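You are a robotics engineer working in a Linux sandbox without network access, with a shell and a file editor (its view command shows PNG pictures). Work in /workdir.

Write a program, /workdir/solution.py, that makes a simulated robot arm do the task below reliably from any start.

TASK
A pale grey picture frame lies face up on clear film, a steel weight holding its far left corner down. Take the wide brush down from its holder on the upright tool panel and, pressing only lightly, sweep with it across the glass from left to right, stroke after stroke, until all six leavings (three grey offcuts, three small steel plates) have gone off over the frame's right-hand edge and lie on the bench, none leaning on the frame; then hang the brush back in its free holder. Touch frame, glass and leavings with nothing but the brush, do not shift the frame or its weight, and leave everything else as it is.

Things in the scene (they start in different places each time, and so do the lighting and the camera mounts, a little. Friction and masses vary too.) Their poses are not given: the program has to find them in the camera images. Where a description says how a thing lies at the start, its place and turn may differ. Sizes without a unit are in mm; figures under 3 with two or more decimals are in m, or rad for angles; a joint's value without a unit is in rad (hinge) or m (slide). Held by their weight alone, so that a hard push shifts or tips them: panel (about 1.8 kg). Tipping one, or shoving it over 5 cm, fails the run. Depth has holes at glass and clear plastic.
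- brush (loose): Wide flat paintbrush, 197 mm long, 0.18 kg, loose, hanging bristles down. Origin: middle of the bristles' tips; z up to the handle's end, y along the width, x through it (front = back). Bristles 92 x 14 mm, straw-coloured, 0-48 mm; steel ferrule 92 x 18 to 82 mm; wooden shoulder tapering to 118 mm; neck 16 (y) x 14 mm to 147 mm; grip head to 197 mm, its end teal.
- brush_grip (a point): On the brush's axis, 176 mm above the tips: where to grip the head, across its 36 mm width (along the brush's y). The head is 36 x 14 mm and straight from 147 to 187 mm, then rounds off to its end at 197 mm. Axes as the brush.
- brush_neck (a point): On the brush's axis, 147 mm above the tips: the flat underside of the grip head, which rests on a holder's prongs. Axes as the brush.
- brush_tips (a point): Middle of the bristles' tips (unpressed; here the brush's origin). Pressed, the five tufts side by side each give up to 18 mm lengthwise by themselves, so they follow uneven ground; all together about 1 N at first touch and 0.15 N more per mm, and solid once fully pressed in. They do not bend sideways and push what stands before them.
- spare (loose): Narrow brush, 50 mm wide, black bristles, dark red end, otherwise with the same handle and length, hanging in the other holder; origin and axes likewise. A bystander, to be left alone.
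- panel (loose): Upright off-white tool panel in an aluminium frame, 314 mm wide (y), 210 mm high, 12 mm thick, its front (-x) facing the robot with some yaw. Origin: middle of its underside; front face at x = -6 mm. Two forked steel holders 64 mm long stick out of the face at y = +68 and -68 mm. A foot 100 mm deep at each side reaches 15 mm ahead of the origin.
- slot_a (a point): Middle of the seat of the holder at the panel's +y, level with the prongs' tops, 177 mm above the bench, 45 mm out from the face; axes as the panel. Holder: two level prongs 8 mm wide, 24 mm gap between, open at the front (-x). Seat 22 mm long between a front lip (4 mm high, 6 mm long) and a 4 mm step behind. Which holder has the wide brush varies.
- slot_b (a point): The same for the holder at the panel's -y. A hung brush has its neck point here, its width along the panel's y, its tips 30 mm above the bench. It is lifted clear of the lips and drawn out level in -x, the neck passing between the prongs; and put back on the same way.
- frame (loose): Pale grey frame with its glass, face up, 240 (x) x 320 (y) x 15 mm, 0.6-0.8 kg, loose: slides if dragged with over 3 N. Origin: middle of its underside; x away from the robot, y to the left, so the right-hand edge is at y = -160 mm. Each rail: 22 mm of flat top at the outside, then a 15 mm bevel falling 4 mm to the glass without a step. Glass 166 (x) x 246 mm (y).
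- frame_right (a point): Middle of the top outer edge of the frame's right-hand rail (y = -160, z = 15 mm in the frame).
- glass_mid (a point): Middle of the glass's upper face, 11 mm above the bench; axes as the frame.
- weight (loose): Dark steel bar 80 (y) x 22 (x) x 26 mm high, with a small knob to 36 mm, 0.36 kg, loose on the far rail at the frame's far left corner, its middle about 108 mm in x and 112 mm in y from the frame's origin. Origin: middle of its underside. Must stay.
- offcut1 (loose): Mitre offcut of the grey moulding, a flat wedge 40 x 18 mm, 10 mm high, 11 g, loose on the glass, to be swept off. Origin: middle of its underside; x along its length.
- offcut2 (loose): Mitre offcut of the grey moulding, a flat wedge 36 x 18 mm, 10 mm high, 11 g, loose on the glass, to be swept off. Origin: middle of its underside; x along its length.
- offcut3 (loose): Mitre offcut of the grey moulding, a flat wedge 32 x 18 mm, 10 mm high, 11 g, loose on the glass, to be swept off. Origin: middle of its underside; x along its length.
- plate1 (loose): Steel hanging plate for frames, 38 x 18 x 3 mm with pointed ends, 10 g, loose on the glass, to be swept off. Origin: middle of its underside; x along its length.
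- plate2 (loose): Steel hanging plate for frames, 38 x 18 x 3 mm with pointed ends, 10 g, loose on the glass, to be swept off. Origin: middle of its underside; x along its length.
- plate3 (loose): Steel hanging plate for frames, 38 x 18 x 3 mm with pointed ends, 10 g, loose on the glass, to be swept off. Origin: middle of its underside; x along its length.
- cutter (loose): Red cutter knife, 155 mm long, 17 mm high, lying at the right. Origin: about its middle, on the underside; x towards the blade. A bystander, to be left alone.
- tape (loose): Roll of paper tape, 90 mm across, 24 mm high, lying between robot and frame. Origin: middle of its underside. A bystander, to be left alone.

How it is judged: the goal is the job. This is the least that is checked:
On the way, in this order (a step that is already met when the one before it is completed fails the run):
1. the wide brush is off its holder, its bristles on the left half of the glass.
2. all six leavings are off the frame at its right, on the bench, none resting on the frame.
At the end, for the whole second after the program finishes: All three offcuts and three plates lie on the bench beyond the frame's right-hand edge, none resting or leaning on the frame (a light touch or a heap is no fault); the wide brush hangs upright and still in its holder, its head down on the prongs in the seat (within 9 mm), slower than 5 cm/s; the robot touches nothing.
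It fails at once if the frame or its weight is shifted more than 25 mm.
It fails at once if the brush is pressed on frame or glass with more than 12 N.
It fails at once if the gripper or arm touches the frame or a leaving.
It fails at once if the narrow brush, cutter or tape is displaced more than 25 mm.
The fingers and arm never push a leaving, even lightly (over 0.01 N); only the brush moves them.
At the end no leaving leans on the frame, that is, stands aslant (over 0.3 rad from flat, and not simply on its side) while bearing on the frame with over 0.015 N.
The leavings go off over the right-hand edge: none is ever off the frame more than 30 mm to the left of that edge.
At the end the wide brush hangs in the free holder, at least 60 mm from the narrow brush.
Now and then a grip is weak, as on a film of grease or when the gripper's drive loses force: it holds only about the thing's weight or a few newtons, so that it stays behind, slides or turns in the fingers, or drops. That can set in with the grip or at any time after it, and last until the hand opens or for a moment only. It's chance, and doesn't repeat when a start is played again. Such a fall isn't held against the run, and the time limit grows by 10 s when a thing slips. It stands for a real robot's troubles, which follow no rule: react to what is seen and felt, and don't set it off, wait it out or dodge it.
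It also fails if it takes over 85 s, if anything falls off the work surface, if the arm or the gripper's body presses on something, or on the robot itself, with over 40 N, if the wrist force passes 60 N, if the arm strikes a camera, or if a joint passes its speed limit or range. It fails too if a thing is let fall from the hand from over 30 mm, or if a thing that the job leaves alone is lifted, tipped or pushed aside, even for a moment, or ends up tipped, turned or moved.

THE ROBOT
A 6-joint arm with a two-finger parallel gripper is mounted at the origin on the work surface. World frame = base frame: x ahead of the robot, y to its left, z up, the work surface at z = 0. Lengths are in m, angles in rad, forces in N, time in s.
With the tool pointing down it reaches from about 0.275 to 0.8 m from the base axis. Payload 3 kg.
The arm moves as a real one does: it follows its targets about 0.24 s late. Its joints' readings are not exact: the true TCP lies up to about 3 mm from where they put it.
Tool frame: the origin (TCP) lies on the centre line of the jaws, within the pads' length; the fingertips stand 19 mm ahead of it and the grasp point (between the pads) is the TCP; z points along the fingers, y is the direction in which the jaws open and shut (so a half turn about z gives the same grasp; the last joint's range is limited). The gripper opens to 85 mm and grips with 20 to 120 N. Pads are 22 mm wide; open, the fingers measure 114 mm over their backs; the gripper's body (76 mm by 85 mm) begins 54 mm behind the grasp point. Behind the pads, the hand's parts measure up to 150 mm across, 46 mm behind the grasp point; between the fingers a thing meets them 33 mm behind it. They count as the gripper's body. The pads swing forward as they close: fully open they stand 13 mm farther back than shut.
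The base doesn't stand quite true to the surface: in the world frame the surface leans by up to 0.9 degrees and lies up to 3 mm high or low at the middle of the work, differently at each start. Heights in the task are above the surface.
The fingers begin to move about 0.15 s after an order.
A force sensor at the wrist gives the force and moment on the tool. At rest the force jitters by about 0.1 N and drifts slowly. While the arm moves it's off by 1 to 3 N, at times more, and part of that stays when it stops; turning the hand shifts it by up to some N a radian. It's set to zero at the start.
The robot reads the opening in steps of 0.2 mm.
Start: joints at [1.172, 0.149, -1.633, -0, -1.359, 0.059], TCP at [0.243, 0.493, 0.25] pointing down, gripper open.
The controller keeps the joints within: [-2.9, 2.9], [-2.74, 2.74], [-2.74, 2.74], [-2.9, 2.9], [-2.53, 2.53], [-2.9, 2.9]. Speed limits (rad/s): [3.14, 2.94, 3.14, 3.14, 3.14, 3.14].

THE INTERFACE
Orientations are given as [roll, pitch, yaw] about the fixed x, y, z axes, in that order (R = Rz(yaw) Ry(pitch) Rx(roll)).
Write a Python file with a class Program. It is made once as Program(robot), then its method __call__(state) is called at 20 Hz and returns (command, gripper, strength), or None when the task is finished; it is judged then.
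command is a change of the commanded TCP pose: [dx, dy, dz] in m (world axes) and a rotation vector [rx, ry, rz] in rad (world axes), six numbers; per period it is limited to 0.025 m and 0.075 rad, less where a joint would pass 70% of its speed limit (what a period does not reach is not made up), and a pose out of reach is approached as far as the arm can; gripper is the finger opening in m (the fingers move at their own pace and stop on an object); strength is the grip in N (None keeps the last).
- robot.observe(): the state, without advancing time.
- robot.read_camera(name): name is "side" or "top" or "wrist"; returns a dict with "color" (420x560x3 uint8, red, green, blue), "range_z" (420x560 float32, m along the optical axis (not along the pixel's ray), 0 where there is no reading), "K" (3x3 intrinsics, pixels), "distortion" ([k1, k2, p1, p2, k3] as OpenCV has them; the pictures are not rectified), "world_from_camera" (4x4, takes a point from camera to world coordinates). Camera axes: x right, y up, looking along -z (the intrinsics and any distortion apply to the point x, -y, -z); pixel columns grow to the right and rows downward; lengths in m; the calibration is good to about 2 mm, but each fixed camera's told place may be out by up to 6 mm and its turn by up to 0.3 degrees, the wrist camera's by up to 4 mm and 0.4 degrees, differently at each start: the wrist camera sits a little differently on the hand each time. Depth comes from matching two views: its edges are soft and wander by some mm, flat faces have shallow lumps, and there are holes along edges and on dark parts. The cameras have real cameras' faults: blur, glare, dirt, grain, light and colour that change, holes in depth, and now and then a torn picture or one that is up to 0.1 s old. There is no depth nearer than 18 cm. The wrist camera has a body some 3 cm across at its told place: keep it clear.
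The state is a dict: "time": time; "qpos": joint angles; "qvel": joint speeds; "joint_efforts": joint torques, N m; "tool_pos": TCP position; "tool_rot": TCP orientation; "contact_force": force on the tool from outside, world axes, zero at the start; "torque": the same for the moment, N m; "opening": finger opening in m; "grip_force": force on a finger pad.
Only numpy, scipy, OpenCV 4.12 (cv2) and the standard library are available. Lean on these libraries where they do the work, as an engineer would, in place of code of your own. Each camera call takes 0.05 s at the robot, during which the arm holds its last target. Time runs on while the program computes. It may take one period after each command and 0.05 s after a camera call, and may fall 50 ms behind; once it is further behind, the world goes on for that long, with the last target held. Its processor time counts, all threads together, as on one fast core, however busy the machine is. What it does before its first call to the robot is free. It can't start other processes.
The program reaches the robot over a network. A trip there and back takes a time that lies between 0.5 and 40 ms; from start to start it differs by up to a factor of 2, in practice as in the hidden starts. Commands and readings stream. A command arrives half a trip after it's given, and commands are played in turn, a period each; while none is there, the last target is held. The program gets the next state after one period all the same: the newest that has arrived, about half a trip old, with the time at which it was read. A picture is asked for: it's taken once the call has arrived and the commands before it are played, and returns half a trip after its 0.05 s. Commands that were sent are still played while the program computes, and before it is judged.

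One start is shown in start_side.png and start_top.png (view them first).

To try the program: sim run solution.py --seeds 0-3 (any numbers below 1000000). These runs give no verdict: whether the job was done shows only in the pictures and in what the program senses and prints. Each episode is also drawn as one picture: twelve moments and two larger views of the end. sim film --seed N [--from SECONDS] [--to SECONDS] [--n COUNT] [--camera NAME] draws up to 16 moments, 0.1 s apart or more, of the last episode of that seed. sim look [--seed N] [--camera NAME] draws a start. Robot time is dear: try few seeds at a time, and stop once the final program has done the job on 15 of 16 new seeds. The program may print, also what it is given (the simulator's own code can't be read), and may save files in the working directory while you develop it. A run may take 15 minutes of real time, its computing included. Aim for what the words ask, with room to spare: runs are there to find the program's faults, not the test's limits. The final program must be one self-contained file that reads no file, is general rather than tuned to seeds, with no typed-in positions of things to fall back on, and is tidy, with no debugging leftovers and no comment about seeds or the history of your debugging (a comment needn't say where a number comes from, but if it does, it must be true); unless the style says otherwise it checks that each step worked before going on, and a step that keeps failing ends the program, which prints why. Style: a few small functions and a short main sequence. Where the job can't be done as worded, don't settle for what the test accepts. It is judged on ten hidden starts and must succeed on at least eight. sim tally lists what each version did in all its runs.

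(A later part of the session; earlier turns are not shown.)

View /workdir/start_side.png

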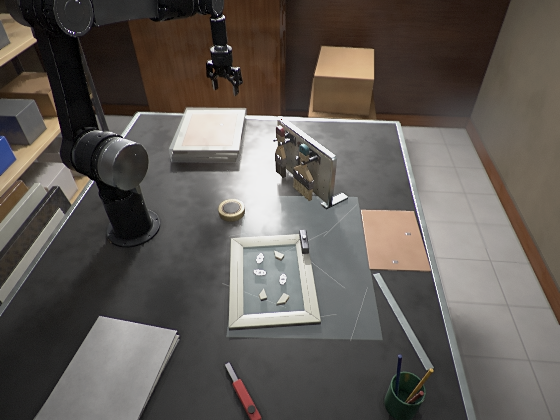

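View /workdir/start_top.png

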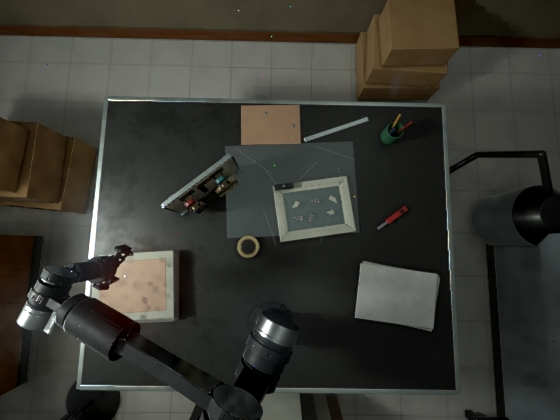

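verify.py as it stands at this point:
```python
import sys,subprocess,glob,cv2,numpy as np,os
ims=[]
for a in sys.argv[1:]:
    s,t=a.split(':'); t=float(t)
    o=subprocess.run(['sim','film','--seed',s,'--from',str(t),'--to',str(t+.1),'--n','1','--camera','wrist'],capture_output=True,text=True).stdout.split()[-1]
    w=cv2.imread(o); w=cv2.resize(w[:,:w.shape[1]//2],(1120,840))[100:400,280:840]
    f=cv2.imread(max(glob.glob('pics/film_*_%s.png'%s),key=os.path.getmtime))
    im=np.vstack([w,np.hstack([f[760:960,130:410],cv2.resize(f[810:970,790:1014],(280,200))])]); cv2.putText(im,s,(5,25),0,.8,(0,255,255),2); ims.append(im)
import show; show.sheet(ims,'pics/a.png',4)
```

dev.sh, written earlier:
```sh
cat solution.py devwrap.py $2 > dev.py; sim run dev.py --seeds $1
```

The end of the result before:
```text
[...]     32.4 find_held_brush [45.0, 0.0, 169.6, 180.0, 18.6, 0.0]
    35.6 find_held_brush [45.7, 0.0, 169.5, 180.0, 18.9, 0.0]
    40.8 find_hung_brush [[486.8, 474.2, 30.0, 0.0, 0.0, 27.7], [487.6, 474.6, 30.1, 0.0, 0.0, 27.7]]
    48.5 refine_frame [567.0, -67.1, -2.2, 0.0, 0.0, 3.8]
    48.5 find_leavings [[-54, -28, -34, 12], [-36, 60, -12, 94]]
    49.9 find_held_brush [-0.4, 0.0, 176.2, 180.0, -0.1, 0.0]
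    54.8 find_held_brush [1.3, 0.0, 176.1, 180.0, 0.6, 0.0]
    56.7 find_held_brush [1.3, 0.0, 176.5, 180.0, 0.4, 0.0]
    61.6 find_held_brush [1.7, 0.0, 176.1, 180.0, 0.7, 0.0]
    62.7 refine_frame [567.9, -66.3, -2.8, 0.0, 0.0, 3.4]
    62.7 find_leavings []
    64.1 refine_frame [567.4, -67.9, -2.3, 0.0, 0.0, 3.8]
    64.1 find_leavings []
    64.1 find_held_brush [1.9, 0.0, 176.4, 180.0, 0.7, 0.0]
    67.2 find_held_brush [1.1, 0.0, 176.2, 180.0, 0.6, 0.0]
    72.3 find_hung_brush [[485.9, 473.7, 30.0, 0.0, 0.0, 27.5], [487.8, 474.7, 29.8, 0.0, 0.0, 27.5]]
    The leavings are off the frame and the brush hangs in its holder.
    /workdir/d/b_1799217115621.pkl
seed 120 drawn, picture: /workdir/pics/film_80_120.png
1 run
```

```bash
cd /workdir && sim run solution.py --seeds 400-403
```

```text
seed 400: ran (36.36 s, 0.09 s of it while the program computed)
  peaks (forces smoothed over 0.04 s; joint_speed as a share of its limit): {'wrist_N': 3.69, 'joint_speed': 0.56}
  printed:
    The leavings are off the frame and the brush hangs in its holder.
seed 401: ran (37.74 s, 0.08 s of it while the program computed)
  peaks (forces smoothed over 0.04 s; joint_speed as a share of its limit): {'wrist_N': 5.01, 'joint_speed': 0.51}
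  printed:
    The leavings are off the frame and the brush hangs in its holder.
seed 402: ran (37.39 s, 0.07 s of it while the program computed)
  peaks (forces smoothed over 0.04 s; joint_speed as a share of its limit): {'wrist_N': 3.07, 'joint_speed': 0.58}
  printed:
    The leavings are off the frame and the brush hangs in its holder.
seed 403: ran (36.38 s, 0.07 s of it while the program computed)
  peaks (forces smoothed over 0.04 s; joint_speed as a share of its limit): {'wrist_N': 2.9, 'joint_speed': 0.59}
  printed:
    The leavings are off the frame and the brush hangs in its holder.
seed 400 drawn, picture: /workdir/pics/film_84_400.png
seed 401 drawn, picture: /workdir/pics/film_84_401.png
seed 402 drawn, picture: /workdir/pics/film_84_402.png
seed 403 drawn, picture: /workdir/pics/film_84_403.png
4 run
```

View /workdir/pics/film_84_400.png

```bash
cd /workdir && sim run solution.py --seeds 404-407 | grep -v drawn
```

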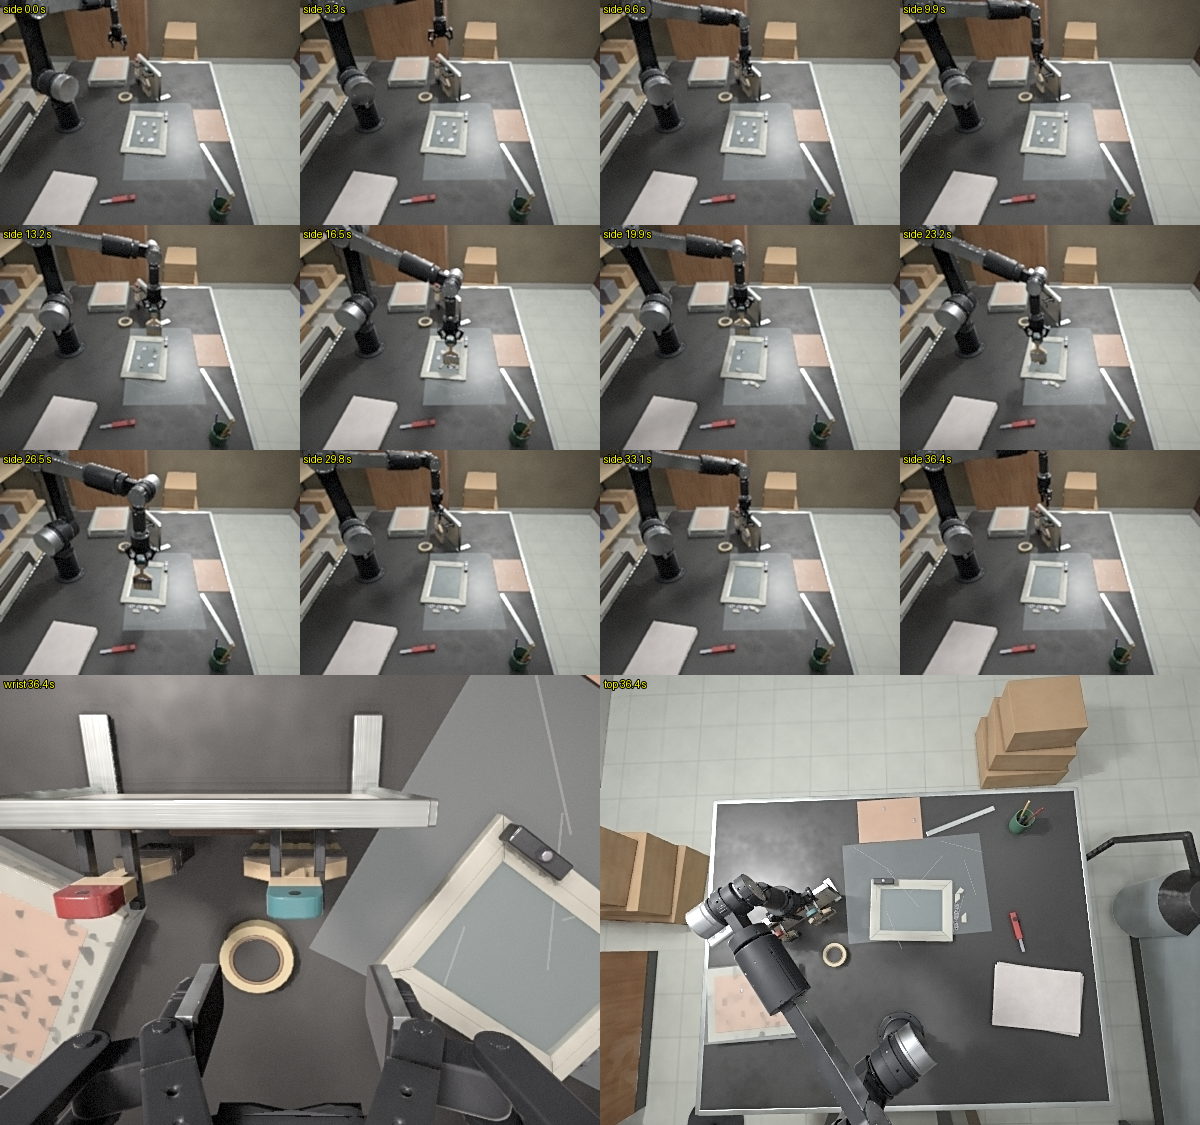

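```text
seed 404: ran (37.01 s, 0.08 s of it while the program computed)
  peaks (forces smoothed over 0.04 s; joint_speed as a share of its limit): {'wrist_N': 3.51, 'joint_speed': 0.59}
  printed:
    The leavings are off the frame and the brush hangs in its holder.
seed 405: ran (36.51 s, 0.07 s of it while the program computed)
  peaks (forces smoothed over 0.04 s; joint_speed as a share of its limit): {'wrist_N': 4.09, 'joint_speed': 0.55}
  printed:
    The leavings are off the frame and the brush hangs in its holder.
seed 406: ran (37.25 s, 0.09 s of it while the program computed)
  peaks (forces smoothed over 0.04 s; joint_speed as a share of its limit): {'wrist_N': 4.77, 'joint_speed': 0.49}
  printed:
    The leavings are off the frame and the brush hangs in its holder.
seed 407: ran (37.89 s, 0.1 s of it while the program computed)
  peaks (forces smoothed over 0.04 s; joint_speed as a share of its limit): {'wrist_N': 5.33, 'joint_speed': 0.55}
  printed:
    The leavings are off the frame and the brush hangs in its holder.
4 run
```

```bash
cd /workdir && sim run solution.py --seeds 408-411 | grep -v drawn; sim run solution.py --seeds 412-415 | grep -v drawn; sim tally | tail -3
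```

```text
seed 408: ran (37.54 s, 0.09 s of it while the program computed)
  peaks (forces smoothed over 0.04 s; joint_speed as a share of its limit): {'wrist_N': 4.82, 'joint_speed': 0.44}
  printed:
    The leavings are off the frame and the brush hangs in its holder.
seed 409: ran (37.47 s, 0.08 s of it while the program computed)
  peaks (forces smoothed over 0.04 s; joint_speed as a share of its limit): {'wrist_N': 4.98, 'joint_speed': 0.55}
  printed:
    The leavings are off the frame and the brush hangs in its holder.
seed 410: ran (36.92 s, 0.07 s of it while the program computed)
  peaks (forces smoothed over 0.04 s; joint_speed as a share of its limit): {'wrist_N': 3.77, 'joint_speed': 0.49}
  printed:
    The leavings are off the frame and the brush hangs in its holder.
seed 411: ran (53.9 s, 0.07 s of it while the program computed)
  peaks (forces smoothed over 0.04 s; joint_speed as a share of its limit): {'wrist_N': 6.49, 'joint_speed': 0.5}
  printed:
    The grip did not hold in the holder.
    The grip did not hold in the holder.
    The grip did not hold in the holder.
    The leavings are off the frame and the brush hangs in its holder.
4 run
seed 412: ran (38.37 s, 0.08 s of it while the program computed)
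  peaks (forces smoothed over 0.04 s; joint_speed as a share of its limit): {'wrist_N': 3.99, 'joint_speed': 0.5}
  printed:
    The leavings are off the frame and the brush hangs in its holder.
seed 413: ran (42.33 s, 0.09 s of it while the program computed)
  peaks (forces smoothed over 0.04 s; joint_speed as a share of its limit): {'wrist_N': 3.78, 'joint_speed': 0.47}
  printed:
    The grip did not hold in the holder.
    The leavings are off the frame and the brush hangs in its holder.
seed 414: ran (36.7 s, 0.07 s of it while the program computed)
  peaks (forces smoothed over 0.04 s; joint_speed as a share of its limit): {'wrist_N': 3.44, 'joint_speed': 0.53}
  printed:
    The leavings are off the frame and the brush hangs in its holder.
seed 415: ran (36.82 s, 0.08 s of it while the program computed)
  peaks (forces smoothed over 0.04 s; joint_speed as a share of its limit): {'wrist_N': 3.43, 'joint_speed': 0.57}
  printed:
    The leavings are off the frame and the brush hangs in its holder.
4 run
version 20, dev.py: 1 runs, on seeds 120; peak wrist force 9 N, highest fall 92 mm, largest shift of a thing to be left alone 11 mm
version 21, dev.py: 1 runs, on seeds 120; peak wrist force 5 N, highest fall 6 mm, largest shift of a thing to be left alone 1 mm
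version 22, solution.py as it stands: 16 runs, on seeds 400-415; peak wrist force 6 N, highest fall 6 mm, largest shift of a thing to be left alone 1 mm
```

```bash
cd /workdir && python3 verify.py 400:25.8 401:27.1 402:26.8 403:25.8 404:26.4 405:25.9 406:26.6 407:27.2 && cp pics/a.png pics/v1.png; python3 verify.py 408:26.9 409:26.8 410:26.3 411:43.3 412:27.7 413:31.7 414:26.1 415:26.2 && cp pics/a.png pics/v2.png; sim film --seed 411 --from 6 --to 26 --n 16 --camera wrist
```

View /workdir/pics/v1.png

View /workdir/pics/v2.png

```text
picture: /workdir/pics/part_46_411.png
```

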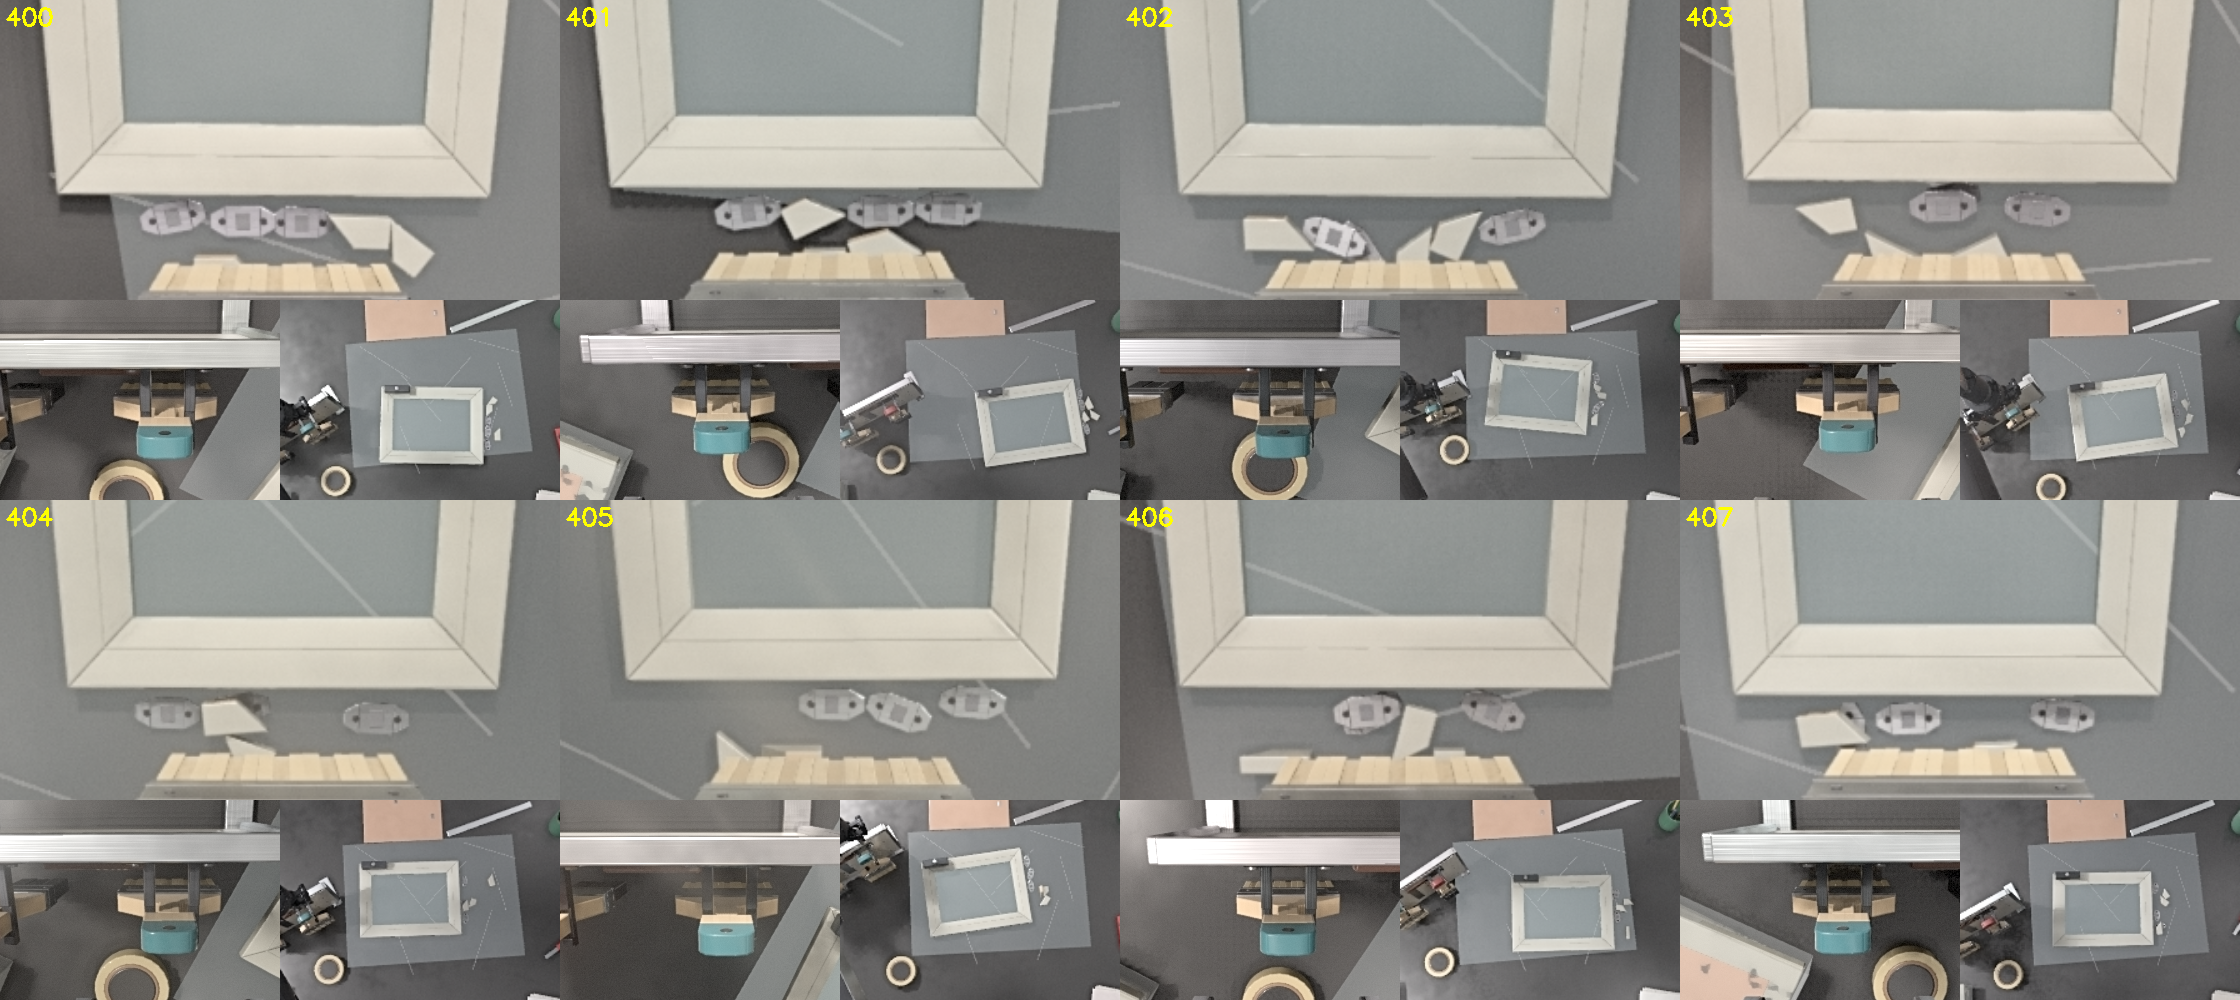

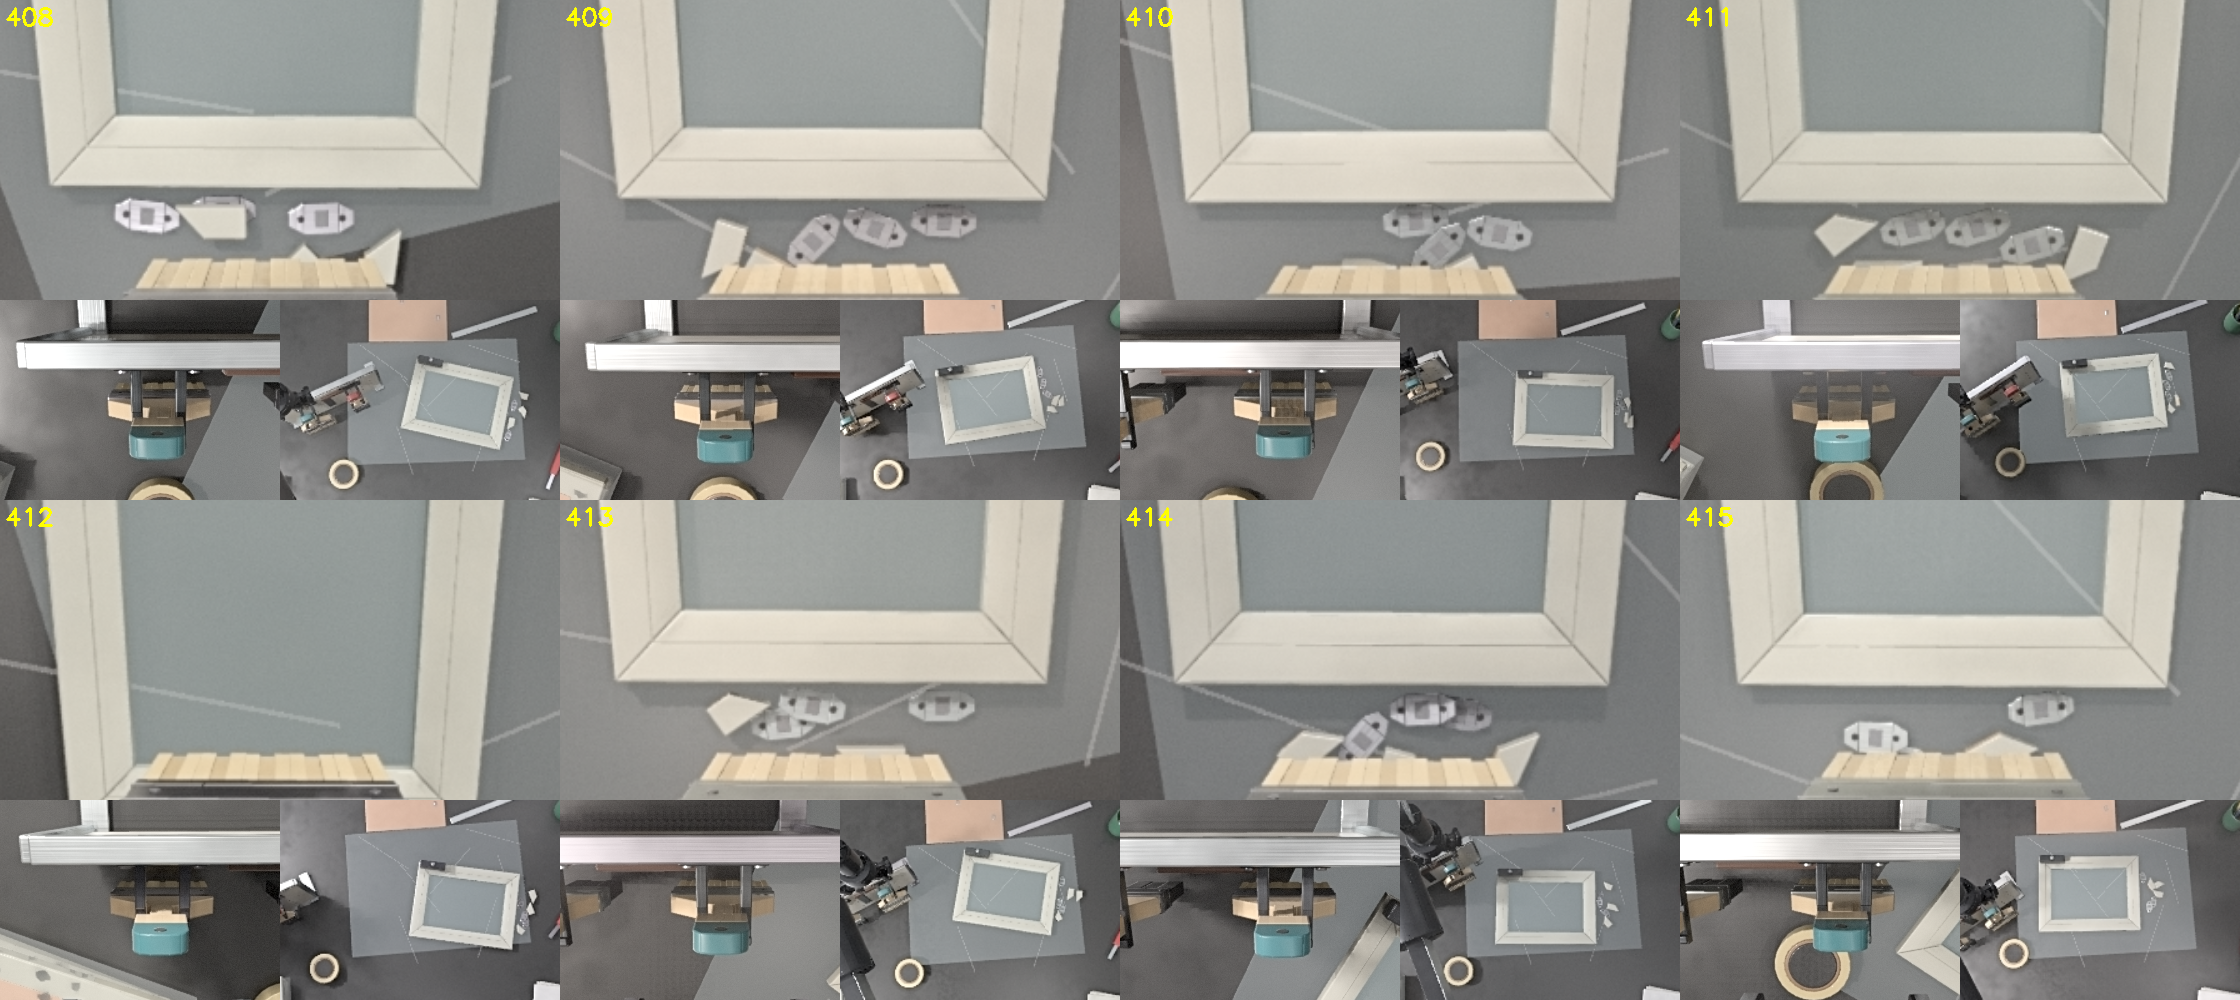

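```bash
cd /workdir && python3 - <<'E'
import subprocess,cv2,numpy as np
ims=[]
for s,t in (('403',24.6),('403',25.2),('403',26.0),('412',25.8),('412',26.4),('412',27.0)):
    o=subprocess.run(['sim','film','--seed',s,'--from',str(t),'--to',str(t+.1),'--n','1','--camera','wrist'],capture_output=True,text=True).stdout.split()[-1]
    w=cv2.imread(o); w=cv2.resize(w[:,:w.shape[1]//2],(1680,1260),interpolation=cv2.INTER_CUBIC)[250:700,500:1180].copy(); cv2.putText(w,'%s %s'%(s,t),(5,25),0,.8,(0,255,255),2); ims.append(w)
cv2.imwrite('pics/a.png',np.vstack([np.hstack(ims[:3]),np.hstack(ims[3:])]))
E
```

View /workdir/pics/a.png

View /workdir/pics/part_46_411.png

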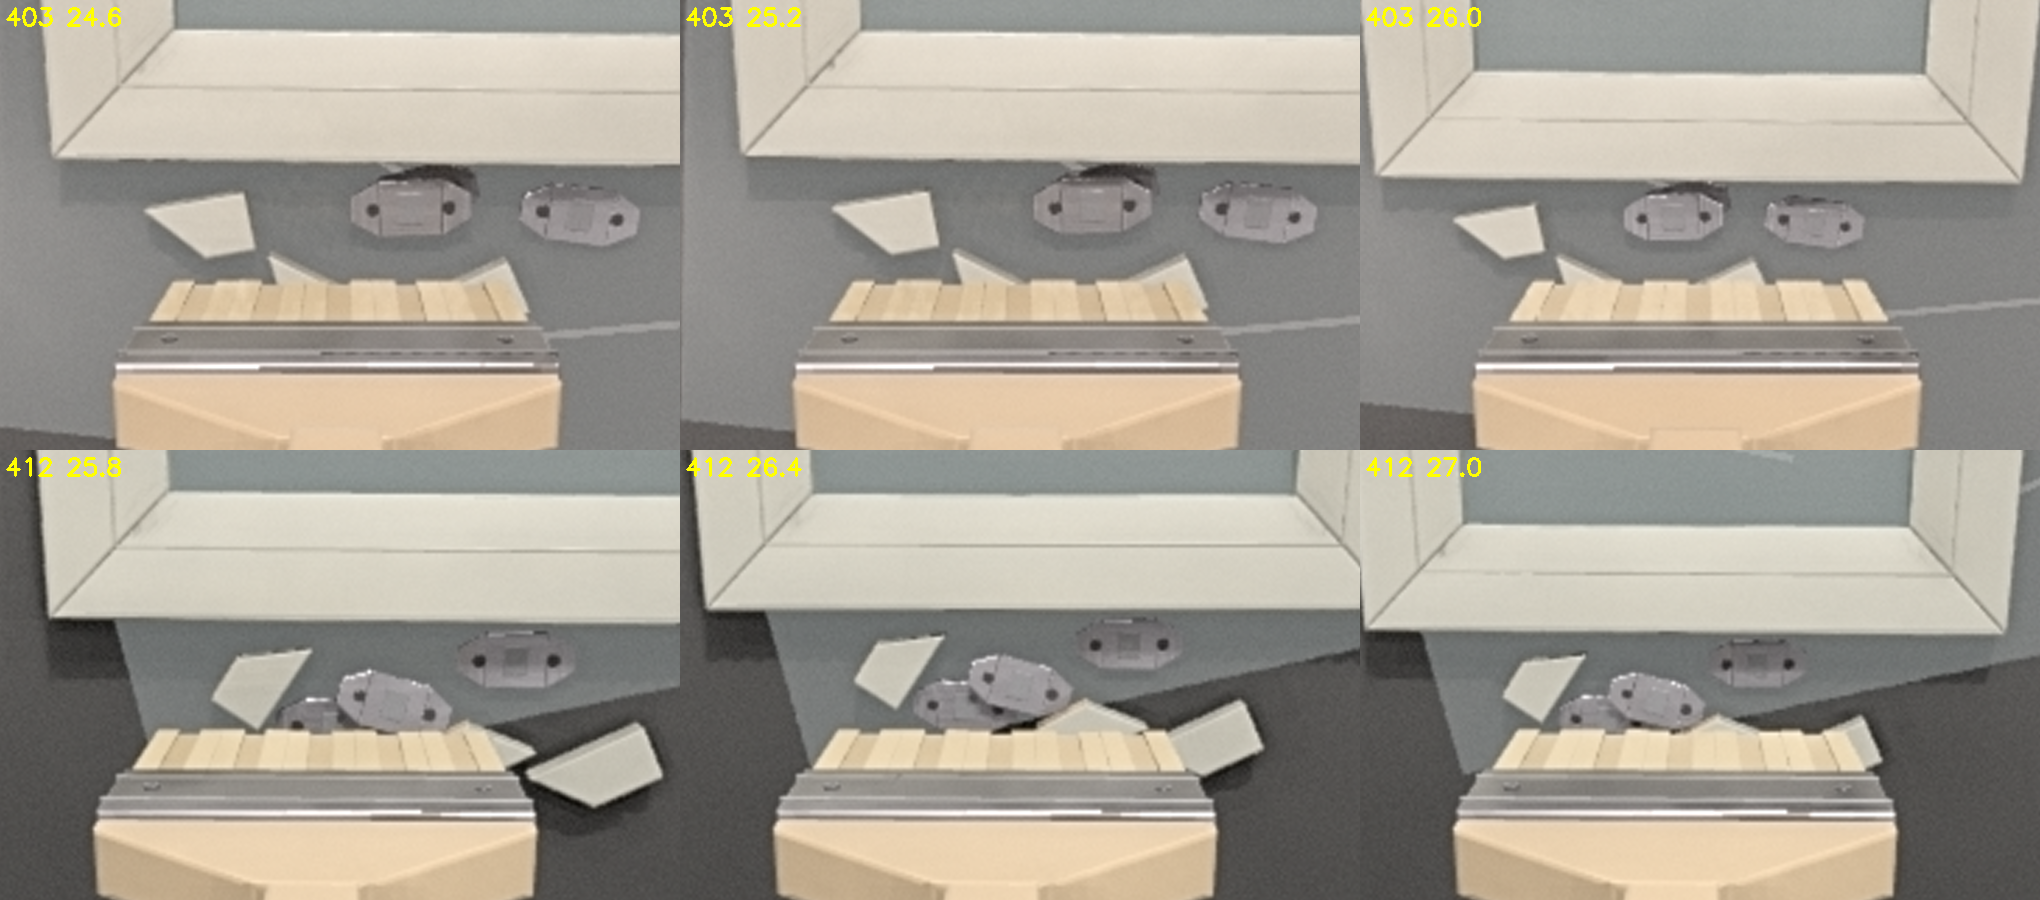

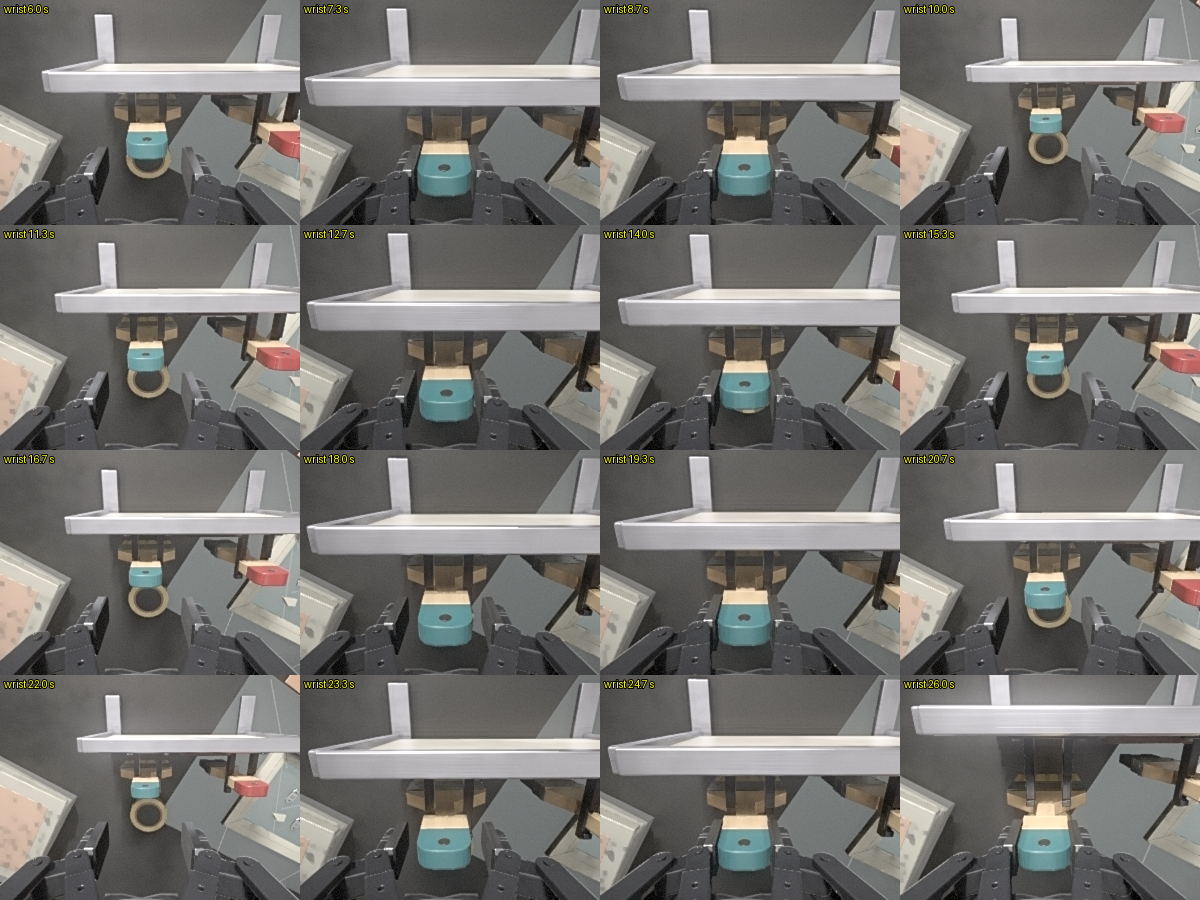

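```bash
cd /workdir && rm -rf d old fall __pycache__ body.py dev.py dev.sh devwrap.py drop.py fv.py grab.py h.py h2.py h3.py insp.py kin.py lib.py show.py t.py t2.py t3.py t4.py v.py verify.py viz.py; ls; wc -l solution.py; grep -n -i "seed\|debug\|open(\|pickle" solution.py; sim tally | tail -1
```

```text
pics
solution.py
start_side.png
start_top.png
648 solution.py
version 22, solution.py as it stands: 16 runs, on seeds 400-415; peak wrist force 6 N, highest fall 6 mm, largest shift of a thing to be left alone 1 mm
```

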